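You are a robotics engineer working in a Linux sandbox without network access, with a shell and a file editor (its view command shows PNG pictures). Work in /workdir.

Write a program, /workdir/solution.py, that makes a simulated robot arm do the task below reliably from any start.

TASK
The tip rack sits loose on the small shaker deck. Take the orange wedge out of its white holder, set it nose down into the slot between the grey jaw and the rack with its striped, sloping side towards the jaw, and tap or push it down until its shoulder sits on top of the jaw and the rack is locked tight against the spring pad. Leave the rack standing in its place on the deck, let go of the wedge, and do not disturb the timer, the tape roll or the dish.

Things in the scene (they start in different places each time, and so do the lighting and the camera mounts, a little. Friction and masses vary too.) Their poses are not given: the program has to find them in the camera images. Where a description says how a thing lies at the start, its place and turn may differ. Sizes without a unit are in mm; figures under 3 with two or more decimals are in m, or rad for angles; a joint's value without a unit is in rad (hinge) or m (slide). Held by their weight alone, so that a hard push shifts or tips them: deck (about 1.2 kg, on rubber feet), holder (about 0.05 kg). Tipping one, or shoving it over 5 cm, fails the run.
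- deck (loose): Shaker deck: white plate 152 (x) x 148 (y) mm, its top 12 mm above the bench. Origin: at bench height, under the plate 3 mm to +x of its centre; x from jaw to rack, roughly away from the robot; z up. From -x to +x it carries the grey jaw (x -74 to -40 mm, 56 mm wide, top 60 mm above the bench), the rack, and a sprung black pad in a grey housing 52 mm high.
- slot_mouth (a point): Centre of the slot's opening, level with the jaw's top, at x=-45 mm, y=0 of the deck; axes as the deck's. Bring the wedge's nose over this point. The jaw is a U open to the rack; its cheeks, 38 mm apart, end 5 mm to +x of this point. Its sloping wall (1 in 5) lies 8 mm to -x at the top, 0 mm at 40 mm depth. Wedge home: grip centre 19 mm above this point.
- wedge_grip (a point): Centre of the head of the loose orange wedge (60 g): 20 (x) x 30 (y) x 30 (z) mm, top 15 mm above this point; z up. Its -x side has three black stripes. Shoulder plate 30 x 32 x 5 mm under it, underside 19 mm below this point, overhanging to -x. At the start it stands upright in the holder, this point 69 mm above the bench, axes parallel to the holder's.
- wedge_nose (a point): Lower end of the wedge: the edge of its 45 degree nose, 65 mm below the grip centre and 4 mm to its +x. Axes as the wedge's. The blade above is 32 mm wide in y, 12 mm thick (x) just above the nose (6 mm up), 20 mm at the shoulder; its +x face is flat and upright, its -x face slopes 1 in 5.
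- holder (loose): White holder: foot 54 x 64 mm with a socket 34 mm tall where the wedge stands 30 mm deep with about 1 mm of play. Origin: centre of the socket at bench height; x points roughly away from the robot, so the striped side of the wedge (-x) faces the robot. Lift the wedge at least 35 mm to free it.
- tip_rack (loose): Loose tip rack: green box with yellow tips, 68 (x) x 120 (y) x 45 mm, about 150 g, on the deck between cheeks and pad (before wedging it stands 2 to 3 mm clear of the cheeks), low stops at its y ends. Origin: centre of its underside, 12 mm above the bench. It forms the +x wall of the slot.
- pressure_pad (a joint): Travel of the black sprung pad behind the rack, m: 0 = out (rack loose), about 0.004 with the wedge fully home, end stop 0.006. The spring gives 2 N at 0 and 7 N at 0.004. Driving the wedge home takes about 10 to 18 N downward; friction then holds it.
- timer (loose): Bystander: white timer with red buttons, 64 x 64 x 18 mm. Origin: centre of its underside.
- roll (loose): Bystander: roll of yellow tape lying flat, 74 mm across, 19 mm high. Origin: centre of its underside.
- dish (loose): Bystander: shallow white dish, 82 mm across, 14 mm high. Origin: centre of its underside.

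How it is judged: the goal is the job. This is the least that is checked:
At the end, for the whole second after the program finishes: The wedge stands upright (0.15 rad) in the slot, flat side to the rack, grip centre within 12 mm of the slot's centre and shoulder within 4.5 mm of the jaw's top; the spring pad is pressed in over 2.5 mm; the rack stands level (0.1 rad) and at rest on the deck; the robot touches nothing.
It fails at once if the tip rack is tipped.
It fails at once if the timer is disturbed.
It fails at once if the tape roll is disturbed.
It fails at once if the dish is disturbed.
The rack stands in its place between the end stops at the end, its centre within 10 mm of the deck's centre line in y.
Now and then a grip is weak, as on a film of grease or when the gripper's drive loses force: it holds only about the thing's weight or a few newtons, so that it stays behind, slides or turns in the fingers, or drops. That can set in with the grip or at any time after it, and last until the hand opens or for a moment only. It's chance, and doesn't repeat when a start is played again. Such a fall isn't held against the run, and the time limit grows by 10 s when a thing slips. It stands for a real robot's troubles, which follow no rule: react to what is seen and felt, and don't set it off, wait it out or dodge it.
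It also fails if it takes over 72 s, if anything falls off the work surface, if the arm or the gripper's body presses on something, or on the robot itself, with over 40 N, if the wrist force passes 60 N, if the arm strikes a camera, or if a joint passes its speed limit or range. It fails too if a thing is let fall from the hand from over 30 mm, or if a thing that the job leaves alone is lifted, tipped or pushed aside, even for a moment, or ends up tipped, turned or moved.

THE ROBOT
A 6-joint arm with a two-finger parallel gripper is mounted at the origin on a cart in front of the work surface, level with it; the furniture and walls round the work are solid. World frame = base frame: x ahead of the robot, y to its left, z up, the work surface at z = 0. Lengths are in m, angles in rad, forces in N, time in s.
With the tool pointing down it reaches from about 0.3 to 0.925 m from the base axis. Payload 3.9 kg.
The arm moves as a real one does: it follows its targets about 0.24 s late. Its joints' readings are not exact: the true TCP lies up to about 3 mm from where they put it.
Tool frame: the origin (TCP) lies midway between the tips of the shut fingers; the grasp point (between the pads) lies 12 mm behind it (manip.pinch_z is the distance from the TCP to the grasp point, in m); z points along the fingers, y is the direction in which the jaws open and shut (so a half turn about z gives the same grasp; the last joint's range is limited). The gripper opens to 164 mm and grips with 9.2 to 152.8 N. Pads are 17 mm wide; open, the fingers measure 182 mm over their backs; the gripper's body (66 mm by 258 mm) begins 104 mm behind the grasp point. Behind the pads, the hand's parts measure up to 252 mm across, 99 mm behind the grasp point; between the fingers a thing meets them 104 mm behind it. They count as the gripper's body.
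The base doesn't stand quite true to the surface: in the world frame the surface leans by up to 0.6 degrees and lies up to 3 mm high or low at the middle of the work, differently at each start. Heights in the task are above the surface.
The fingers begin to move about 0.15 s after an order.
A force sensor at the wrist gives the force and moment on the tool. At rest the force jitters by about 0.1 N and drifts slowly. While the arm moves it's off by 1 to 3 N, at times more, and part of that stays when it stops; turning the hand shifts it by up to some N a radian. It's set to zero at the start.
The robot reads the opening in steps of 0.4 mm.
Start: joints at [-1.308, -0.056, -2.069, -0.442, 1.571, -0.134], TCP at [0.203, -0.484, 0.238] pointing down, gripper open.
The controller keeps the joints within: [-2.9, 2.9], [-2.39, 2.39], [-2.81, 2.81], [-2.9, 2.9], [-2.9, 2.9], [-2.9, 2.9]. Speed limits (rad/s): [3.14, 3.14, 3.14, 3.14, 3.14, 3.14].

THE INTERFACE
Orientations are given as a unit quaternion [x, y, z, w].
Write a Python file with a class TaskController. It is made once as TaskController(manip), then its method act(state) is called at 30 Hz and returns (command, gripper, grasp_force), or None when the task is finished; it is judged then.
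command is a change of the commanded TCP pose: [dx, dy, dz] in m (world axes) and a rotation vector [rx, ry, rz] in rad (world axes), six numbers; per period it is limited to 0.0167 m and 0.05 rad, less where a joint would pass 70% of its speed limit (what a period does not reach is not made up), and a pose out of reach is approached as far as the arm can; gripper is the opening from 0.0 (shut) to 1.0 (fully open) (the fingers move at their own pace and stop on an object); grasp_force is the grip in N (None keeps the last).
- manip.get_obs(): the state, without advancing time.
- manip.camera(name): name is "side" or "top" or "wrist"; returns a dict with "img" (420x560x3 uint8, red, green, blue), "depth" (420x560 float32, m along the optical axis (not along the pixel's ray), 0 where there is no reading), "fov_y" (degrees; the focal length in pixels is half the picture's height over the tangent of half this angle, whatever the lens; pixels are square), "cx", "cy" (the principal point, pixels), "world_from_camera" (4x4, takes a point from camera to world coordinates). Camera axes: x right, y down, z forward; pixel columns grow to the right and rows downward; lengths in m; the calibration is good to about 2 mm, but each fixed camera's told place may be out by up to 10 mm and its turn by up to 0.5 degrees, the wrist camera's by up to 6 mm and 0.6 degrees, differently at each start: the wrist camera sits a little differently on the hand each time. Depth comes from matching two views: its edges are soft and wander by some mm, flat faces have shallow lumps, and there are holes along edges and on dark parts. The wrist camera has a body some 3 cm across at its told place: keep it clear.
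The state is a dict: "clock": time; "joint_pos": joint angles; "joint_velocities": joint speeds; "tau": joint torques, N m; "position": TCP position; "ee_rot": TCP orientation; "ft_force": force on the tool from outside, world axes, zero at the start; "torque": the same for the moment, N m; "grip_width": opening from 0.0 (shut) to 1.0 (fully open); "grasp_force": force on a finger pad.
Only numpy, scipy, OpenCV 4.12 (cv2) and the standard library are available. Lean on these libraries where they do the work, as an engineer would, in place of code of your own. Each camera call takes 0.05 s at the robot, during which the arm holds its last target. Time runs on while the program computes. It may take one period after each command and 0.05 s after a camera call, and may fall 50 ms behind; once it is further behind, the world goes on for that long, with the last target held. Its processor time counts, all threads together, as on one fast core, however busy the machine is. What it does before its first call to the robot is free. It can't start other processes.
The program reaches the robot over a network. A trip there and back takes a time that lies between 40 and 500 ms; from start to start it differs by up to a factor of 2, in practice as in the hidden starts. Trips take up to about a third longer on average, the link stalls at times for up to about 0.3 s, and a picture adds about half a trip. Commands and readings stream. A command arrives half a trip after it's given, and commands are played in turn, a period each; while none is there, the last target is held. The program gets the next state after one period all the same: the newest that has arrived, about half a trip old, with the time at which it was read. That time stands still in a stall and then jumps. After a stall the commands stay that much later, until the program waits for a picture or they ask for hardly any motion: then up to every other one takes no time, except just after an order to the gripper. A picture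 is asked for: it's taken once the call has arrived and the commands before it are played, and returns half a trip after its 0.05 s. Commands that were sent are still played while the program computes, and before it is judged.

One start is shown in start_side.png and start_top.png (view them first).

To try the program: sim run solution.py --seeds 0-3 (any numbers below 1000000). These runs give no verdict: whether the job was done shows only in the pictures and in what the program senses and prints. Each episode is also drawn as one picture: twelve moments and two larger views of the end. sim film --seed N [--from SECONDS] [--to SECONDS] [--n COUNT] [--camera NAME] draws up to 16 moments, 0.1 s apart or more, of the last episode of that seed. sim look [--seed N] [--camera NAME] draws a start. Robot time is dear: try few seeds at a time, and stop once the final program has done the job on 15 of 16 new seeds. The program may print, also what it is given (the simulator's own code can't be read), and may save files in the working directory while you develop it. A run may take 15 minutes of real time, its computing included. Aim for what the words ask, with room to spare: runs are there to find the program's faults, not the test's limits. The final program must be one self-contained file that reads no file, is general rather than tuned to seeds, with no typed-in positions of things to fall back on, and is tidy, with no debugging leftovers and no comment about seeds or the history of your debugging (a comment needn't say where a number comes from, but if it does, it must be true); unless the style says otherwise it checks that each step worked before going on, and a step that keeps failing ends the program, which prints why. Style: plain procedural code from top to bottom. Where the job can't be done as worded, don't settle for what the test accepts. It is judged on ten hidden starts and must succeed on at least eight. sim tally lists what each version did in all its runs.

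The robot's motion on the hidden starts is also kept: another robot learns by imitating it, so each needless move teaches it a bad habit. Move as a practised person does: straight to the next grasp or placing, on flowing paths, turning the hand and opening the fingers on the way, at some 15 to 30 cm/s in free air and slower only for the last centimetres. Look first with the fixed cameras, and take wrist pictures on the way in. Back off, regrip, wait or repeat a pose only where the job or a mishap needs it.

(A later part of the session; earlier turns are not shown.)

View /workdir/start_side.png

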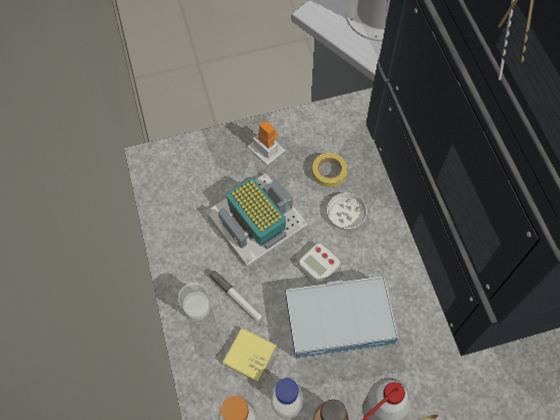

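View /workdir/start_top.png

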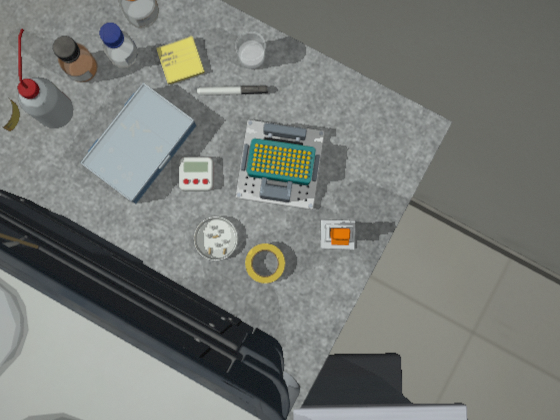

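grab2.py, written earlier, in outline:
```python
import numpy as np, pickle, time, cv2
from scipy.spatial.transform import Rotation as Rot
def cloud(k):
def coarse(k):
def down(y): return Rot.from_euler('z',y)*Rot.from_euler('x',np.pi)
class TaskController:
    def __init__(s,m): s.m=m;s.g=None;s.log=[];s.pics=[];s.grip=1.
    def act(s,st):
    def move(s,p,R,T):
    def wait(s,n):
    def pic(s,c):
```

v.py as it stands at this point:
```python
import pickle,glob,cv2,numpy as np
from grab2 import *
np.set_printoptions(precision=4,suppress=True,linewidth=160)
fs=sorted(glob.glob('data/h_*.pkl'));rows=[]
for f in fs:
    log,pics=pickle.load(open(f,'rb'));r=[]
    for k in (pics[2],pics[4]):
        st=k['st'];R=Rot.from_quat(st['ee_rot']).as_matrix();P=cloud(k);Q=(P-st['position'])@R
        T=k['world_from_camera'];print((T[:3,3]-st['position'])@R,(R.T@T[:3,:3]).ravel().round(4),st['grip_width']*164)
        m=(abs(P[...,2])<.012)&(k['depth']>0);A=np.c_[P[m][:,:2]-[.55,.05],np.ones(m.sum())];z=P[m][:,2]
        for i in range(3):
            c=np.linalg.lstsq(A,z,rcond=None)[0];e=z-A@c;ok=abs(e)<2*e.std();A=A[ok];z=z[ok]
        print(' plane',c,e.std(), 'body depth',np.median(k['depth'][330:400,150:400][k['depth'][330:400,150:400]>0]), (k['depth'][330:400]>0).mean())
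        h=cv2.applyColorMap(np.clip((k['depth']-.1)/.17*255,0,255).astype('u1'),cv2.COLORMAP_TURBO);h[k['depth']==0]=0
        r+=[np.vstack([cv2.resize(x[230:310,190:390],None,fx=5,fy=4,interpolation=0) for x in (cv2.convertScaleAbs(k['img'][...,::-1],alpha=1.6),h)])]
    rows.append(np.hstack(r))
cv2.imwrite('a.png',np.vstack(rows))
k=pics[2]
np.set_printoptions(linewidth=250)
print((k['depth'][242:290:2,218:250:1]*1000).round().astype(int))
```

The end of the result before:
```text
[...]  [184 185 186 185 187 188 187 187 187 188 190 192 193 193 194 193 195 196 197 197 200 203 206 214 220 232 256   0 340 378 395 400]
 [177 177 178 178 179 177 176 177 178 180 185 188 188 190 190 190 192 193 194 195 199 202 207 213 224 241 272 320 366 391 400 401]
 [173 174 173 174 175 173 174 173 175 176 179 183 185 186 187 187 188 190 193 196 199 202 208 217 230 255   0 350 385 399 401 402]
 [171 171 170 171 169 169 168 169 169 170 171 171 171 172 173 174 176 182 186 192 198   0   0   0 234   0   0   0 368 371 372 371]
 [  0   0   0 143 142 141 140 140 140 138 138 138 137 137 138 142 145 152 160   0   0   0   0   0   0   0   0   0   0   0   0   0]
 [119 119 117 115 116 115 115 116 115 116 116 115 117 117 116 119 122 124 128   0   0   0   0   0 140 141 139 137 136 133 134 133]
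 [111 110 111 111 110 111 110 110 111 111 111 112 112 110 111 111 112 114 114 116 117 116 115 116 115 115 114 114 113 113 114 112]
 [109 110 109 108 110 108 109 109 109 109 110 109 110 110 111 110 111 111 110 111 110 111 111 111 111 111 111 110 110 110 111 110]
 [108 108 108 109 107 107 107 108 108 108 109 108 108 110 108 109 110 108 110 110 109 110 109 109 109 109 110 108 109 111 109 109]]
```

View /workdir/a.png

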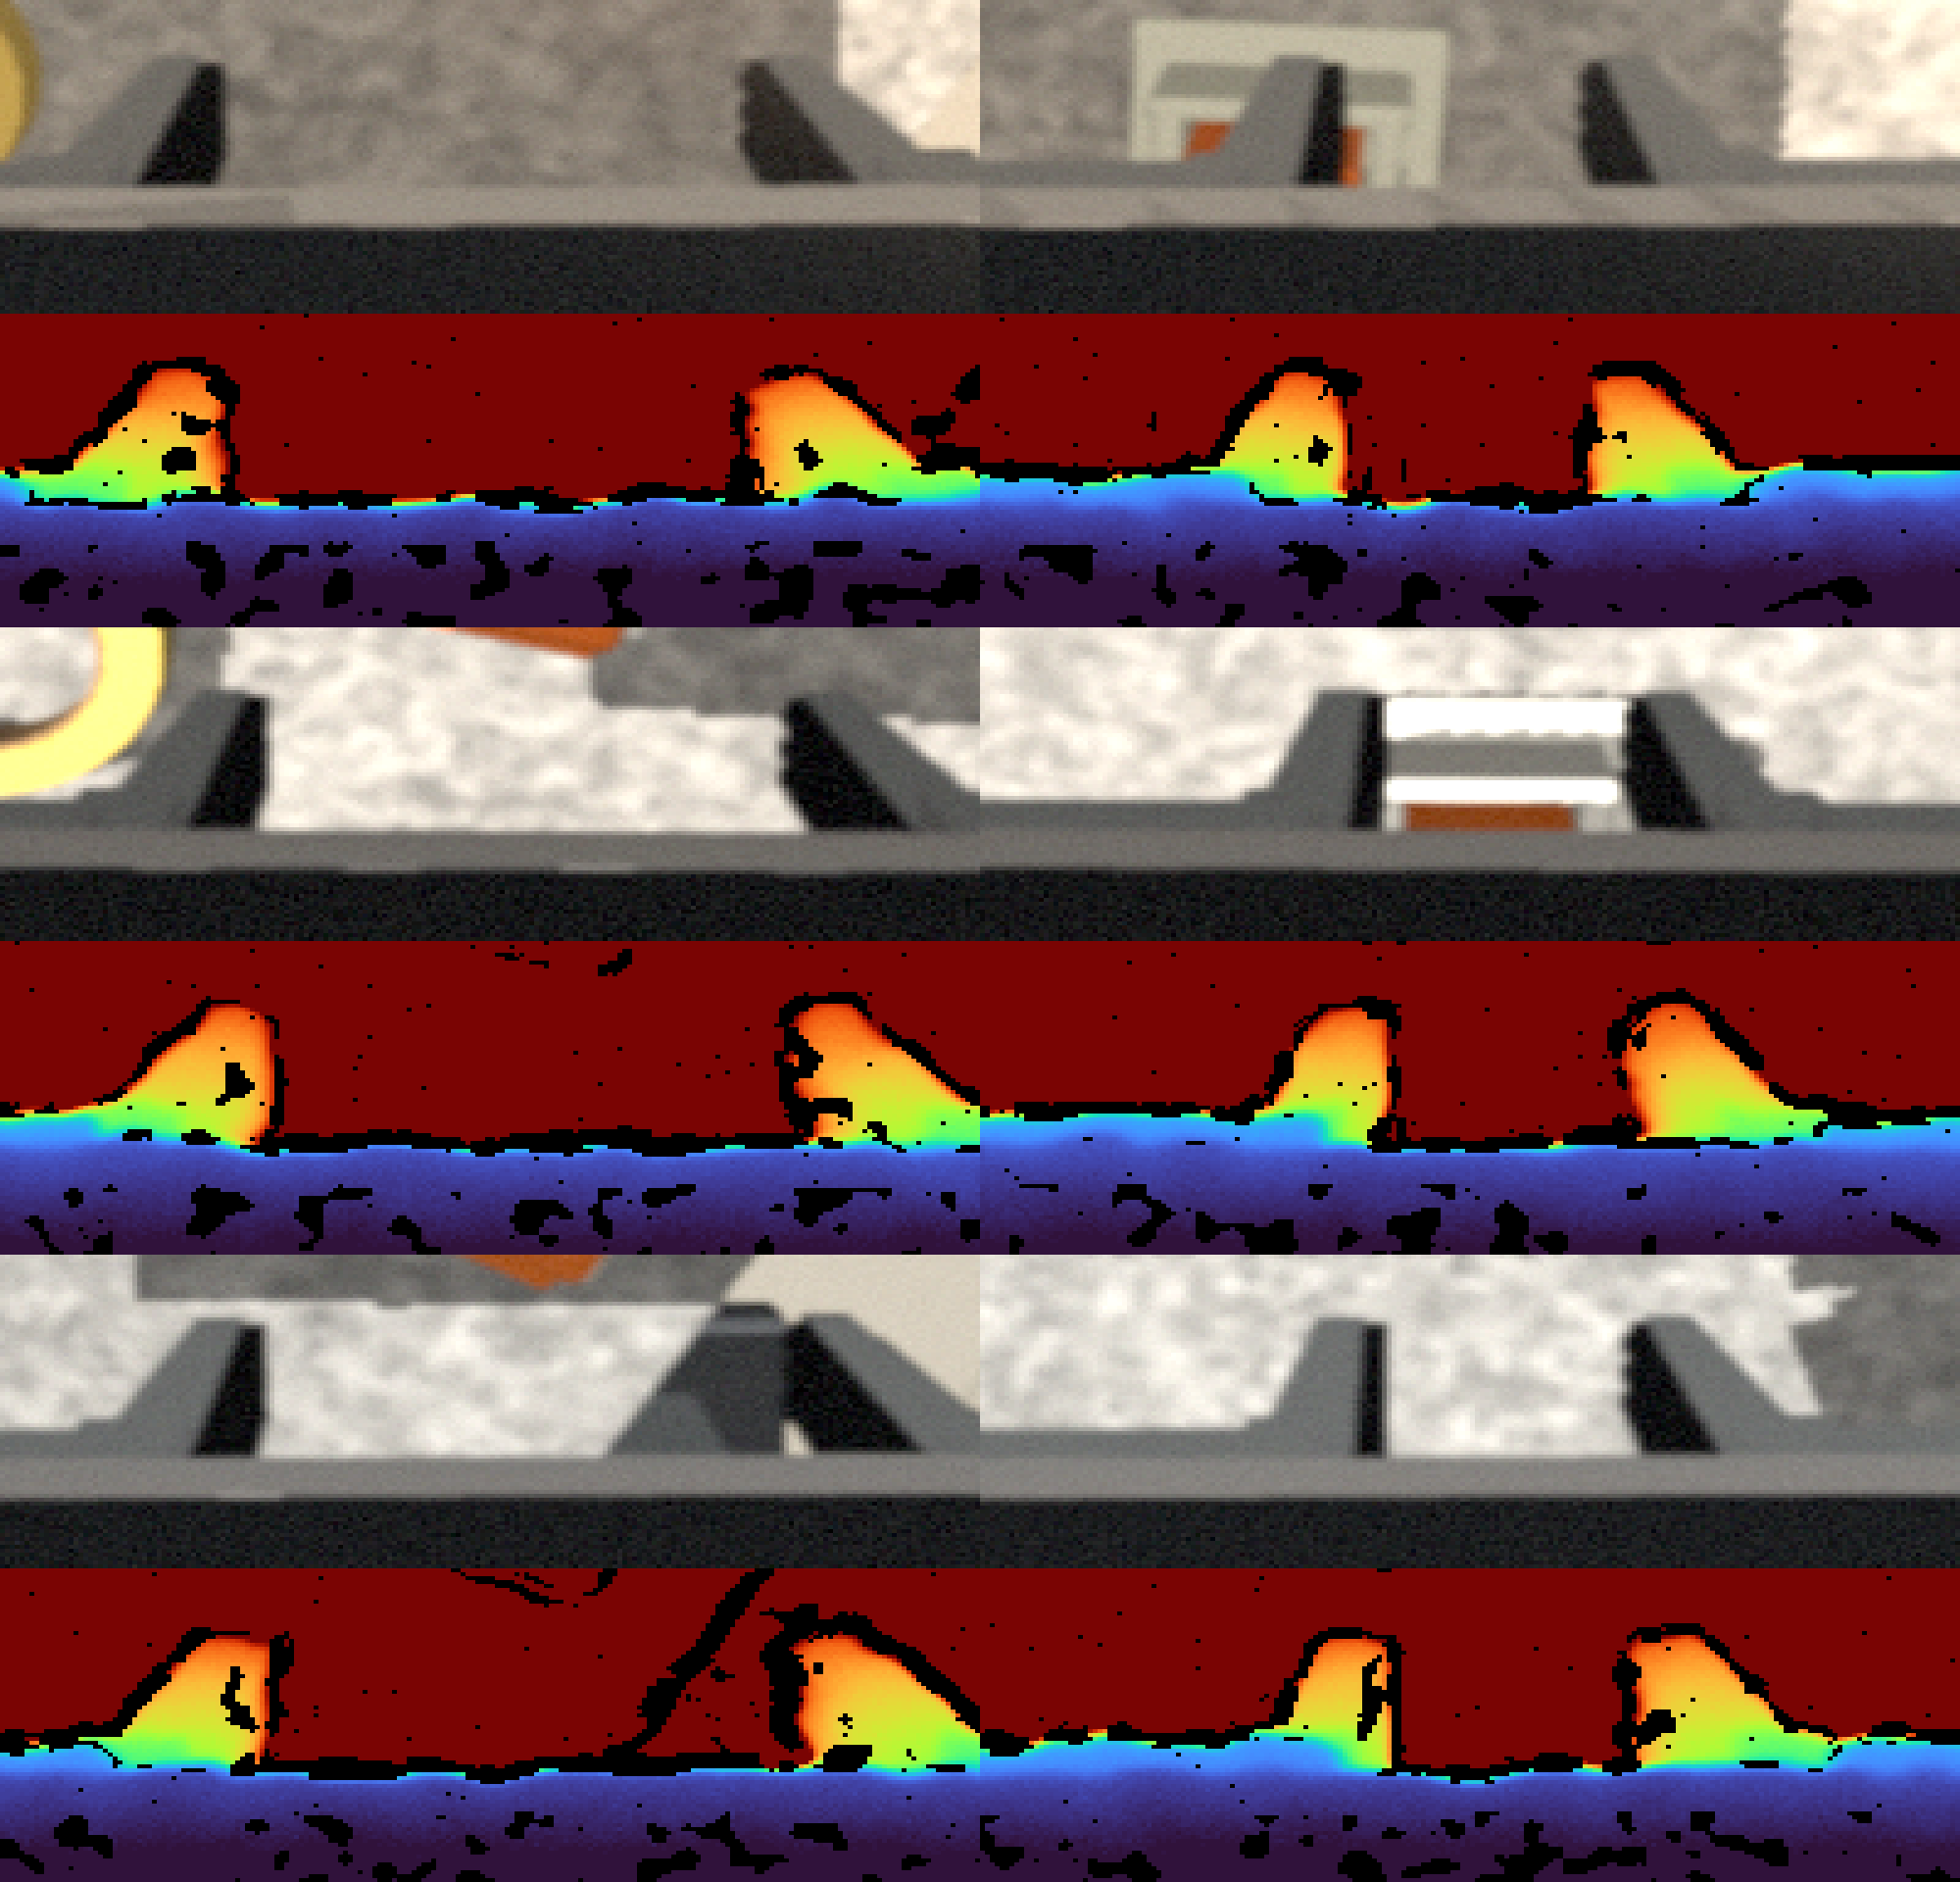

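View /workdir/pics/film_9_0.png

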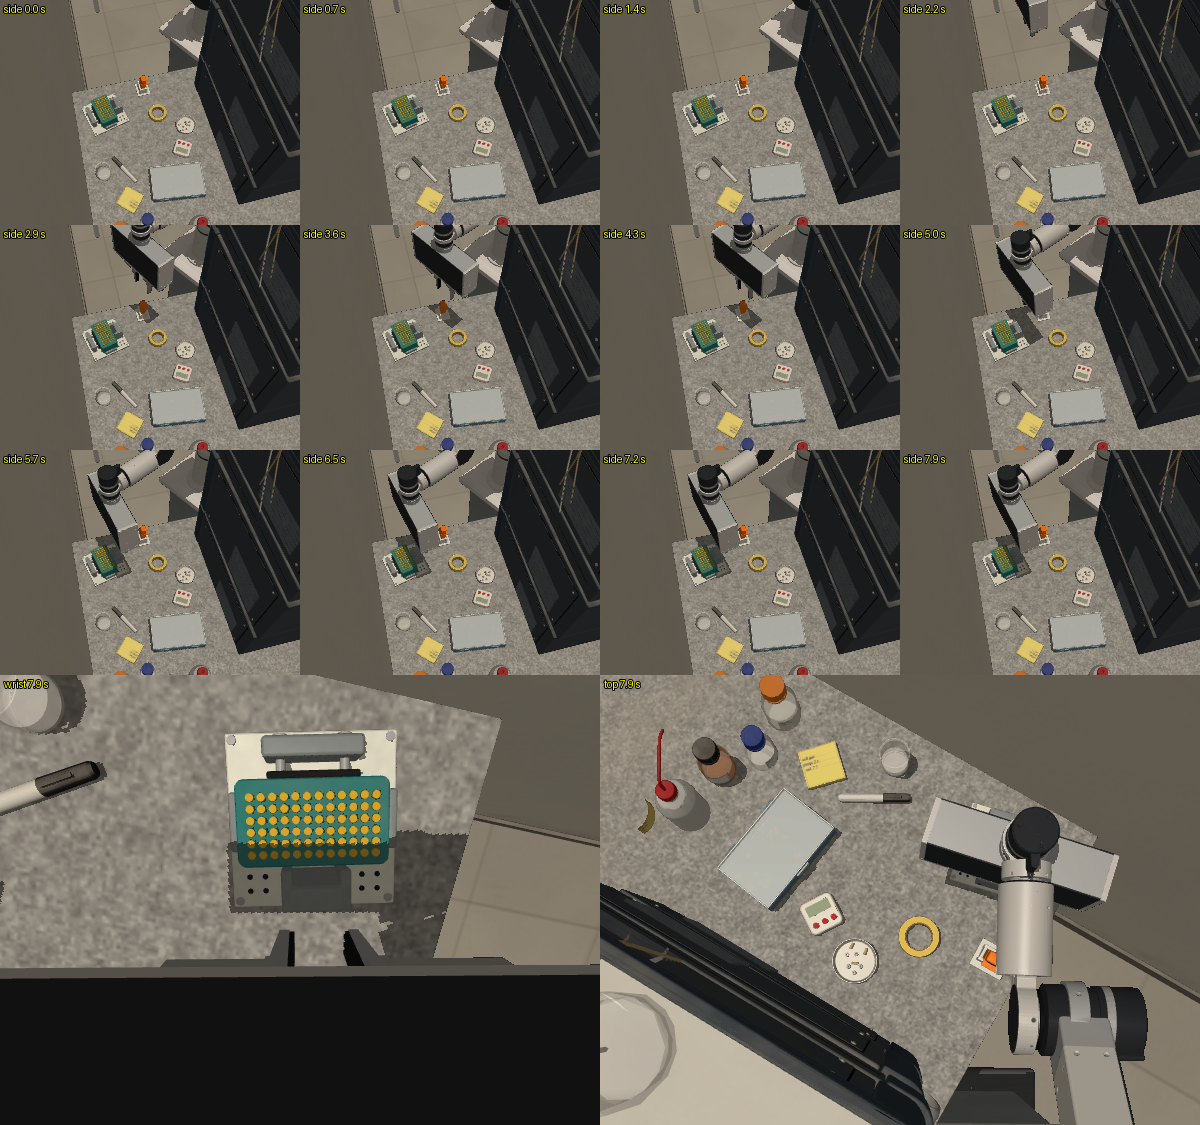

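```bash
cd /workdir; cat > v.py <<'E'
import pickle,glob,cv2,numpy as np
from grab2 import *
np.set_printoptions(precision=2,suppress=True,linewidth=200)
rows=[]
for f in sorted(glob.glob('data/g_*.pkl')):
    d=pickle.load(open(f,'rb'));k=d['wrist'];st=d['st']
    rows.append(np.hstack([cv2.resize(cv2.convertScaleAbs(k['img'][236:304,a:a+110,::-1],alpha=2.5),None,fx=8,fy=4,interpolation=0) for a in (80,410)]))
    R=Rot.from_quat(st['ee_rot']).as_matrix();Q=(cloud(k)-st['position'])@R*1000
    print([np.median(Q[r,100:460][k['depth'][r,100:460]>0],0)[[0,2]] for r in (288,300,330,360,400)])
cv2.imwrite('a.png',np.vstack(rows))
for f in sorted(glob.glob('data/h_*.pkl')):
    log,pics=pickle.load(open(f,'rb'))
    for k in pics[3:5]:
        P=cloud(k);T=k['world_from_camera'];fo=210/np.tan(np.radians(k['fov_y']/2))
        g=k['img'].max(2).astype('f4');c=cv2.morphologyEx(g,cv2.MORPH_CLOSE,np.ones((9,9)))
        m=((g<.55*c)&(cv2.medianBlur(P[...,2].astype('f4'),5)<.03)).astype('u1');m[240:]=0
        n,l,s,ce=cv2.connectedComponentsWithStats(m)
        ce=ce[(s[:,4]>4)&(s[:,4]<30)&(abs(s[:,2]-s[:,3])<2)&(abs(ce[:,0]-300)<80)&(ce[:,1]>170)]
        zs=np.median([np.median(P[int(v)-5:int(v)+6,int(u)-5:int(u)+6,2]) for u,v in ce])
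        ray=np.c_[(ce-[k['cx'],k['cy']])/fo,np.ones(len(ce))]@T[:3,:3].T
        X=T[:3,3]+ray*((zs-T[2,3])/ray[:,2:])
        c0=X.mean(0);V=np.linalg.svd(X-c0)[2];ey=V[0]*np.sign(V[0,1]);ex=np.cross(ey,[0,0,1])
        print(len(ce),c0*1000,np.degrees(np.arctan2(ex[1],ex[0])));print((np.c_[(X-c0)@ex,(X-c0)@ey]*1000).T)
        h=cv2.cvtColor(k['img'],cv2.COLOR_RGB2HSV);y=cv2.inRange(h,(12,120,40),(35,255,255));y[P[...,2]<.04]=0;y[200:]=0
        n,l,s,ce=cv2.connectedComponentsWithStats(y);ce=ce[(s[:,4]>20)&(s[:,4]<100)]
        zt=np.median(P[y>0][:,2]);ray=np.c_[(ce-[k['cx'],k['cy']])/fo,np.ones(len(ce))]@T[:3,:3].T
        X=T[:3,3]+ray*((zt-T[2,3])/ray[:,2:]);L=np.c_[(X-c0)@ex,(X-c0)@ey]*1000
        print(' tips',len(ce),(zt-zs)*1000,L.mean(0),L.std(0)/[np.std(range(6)),np.std(range(12))],np.polyfit(L[:,1],L[:,0],1))
    # rectified view at jaw top / plate
    out=[]
    for z in (0,.045,.048):
        gx,gy=np.meshgrid(np.arange(140,-30,-.25),np.arange(80,-80,-.25),indexing='ij')
        W=c0+gx[...,None]*ex/1e3+gy[...,None]*ey/1e3+[0,0,z];C=(W-T[:3,3])@T[:3,:3]
        im=cv2.remap(k['img'],(C[...,0]/C[...,2]*fo+k['cx']).astype('f4'),(C[...,1]/C[...,2]*fo+k['cy']).astype('f4'),cv2.INTER_CUBIC)
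        im[::40,::4]=(255,0,0);im[::4,::40]=(255,0,0);out.append(im[...,::-1])
    rows.append(np.hstack(out))
cv2.imwrite('b.png',np.vstack(rows[-3:-1]))
E
python3 v.py
```

View /workdir/a.png

View /workdir/b.png

```text
[array([  27.61, -128.89]), array([  27.58, -137.16]), array([  27.6, -153.5]), array([  27.58, -165.45]), array([  27.58, -177.19])]
[array([  29.78, -134.13]), array([  29.88, -142.28]), array([  29.86, -157.68]), array([  29.93, -169.14]), array([  29.93, -180.25])]
[array([  32.4 , -140.53]), array([  32.44, -148.01]), array([  32.55, -162.71]), array([  32.55, -173.32]), array([  32.52, -183.67])]
[array([  28.64, -131.41]), array([  28.8 , -139.88]), array([  28.88, -155.9 ]), array([  28.8 , -167.37]), array([  28.85, -178.83])]
[array([  36.3 , -149.99]), array([  36.26, -156.55]), array([  36.37, -169.8 ]), array([  36.32, -179.27]), array([  36.34, -188.64])]
[array([  33.61, -143.44]), array([  33.73, -150.91]), array([  33.65, -164.75]), array([  33.71, -175.14]), array([  33.81, -185.35])]
7 [586.37  53.79  13.17] 14.327682158418137
[[  8.92   6.63   5.98  -4.21  -4.12  -6.44  -6.76]
 [-51.87  35.63  49.71 -52.28 -66.22  35.48  49.55]]
 tips 72 46.916777312730915 [53.34 -7.34] [8.78 8.77] [-0.02 53.19]
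8 [589.4   45.96  13.32] 15.859899176442397
[[  6.4    6.5    6.41   6.4   -6.48  -6.44  -6.43  -6.37]
 [-43.81 -57.92  57.83  43.9  -43.94 -57.97  57.88  44.02]]
 tips 72 46.74499052914463 [52.21 -0.58] [8.77 8.77] [ 0.   52.21]
8 [582.33  83.89   9.31] -14.134058714631168
[[  6.61   6.36   6.37   6.5   -6.58  -6.36  -6.48  -6.42]
 [ 57.97  43.98 -43.97 -58.15  58.05  44.14 -43.96 -58.06]]
 tips 72 47.676809957007436 [52.06  0.65] [8.8 8.8] [-0.   52.06]
8 [582.15  84.15   9.48] -14.034725547242001
[[  6.45   6.4    6.35   6.47  -6.39  -6.38  -6.58  -6.33]
 [ 44.12 -44.1  -58.16  58.06 -44.16 -58.    58.12  44.12]]
 tips 72 47.453912335503226 [52.05  0.59] [8.81 8.8 ] [ 0.   52.05]
8 [590.96  42.68  15.32] -16.099769037884887
[[  6.54   6.62   6.45   6.41  -6.62  -6.53  -6.4   -6.48]
 [ 57.88  43.89 -43.9  -57.94  57.95  44.06 -44.1  -57.84]]
 tips 72 47.656046210477975 [52.45  0.74] [8.78 8.77] [ 0.   52.45]
8 [590.98  42.68  15.23] -16.125593744809997
[[  6.59   6.38   6.37   6.61  -6.47  -6.57  -6.45  -6.46]
 [-58.11 -44.13  58.07  43.87 -57.69 -44.01  58.    43.99]]
 tips 72 47.6334801539717 [52.46  0.86] [8.79 8.78] [ 0.   52.46]
```

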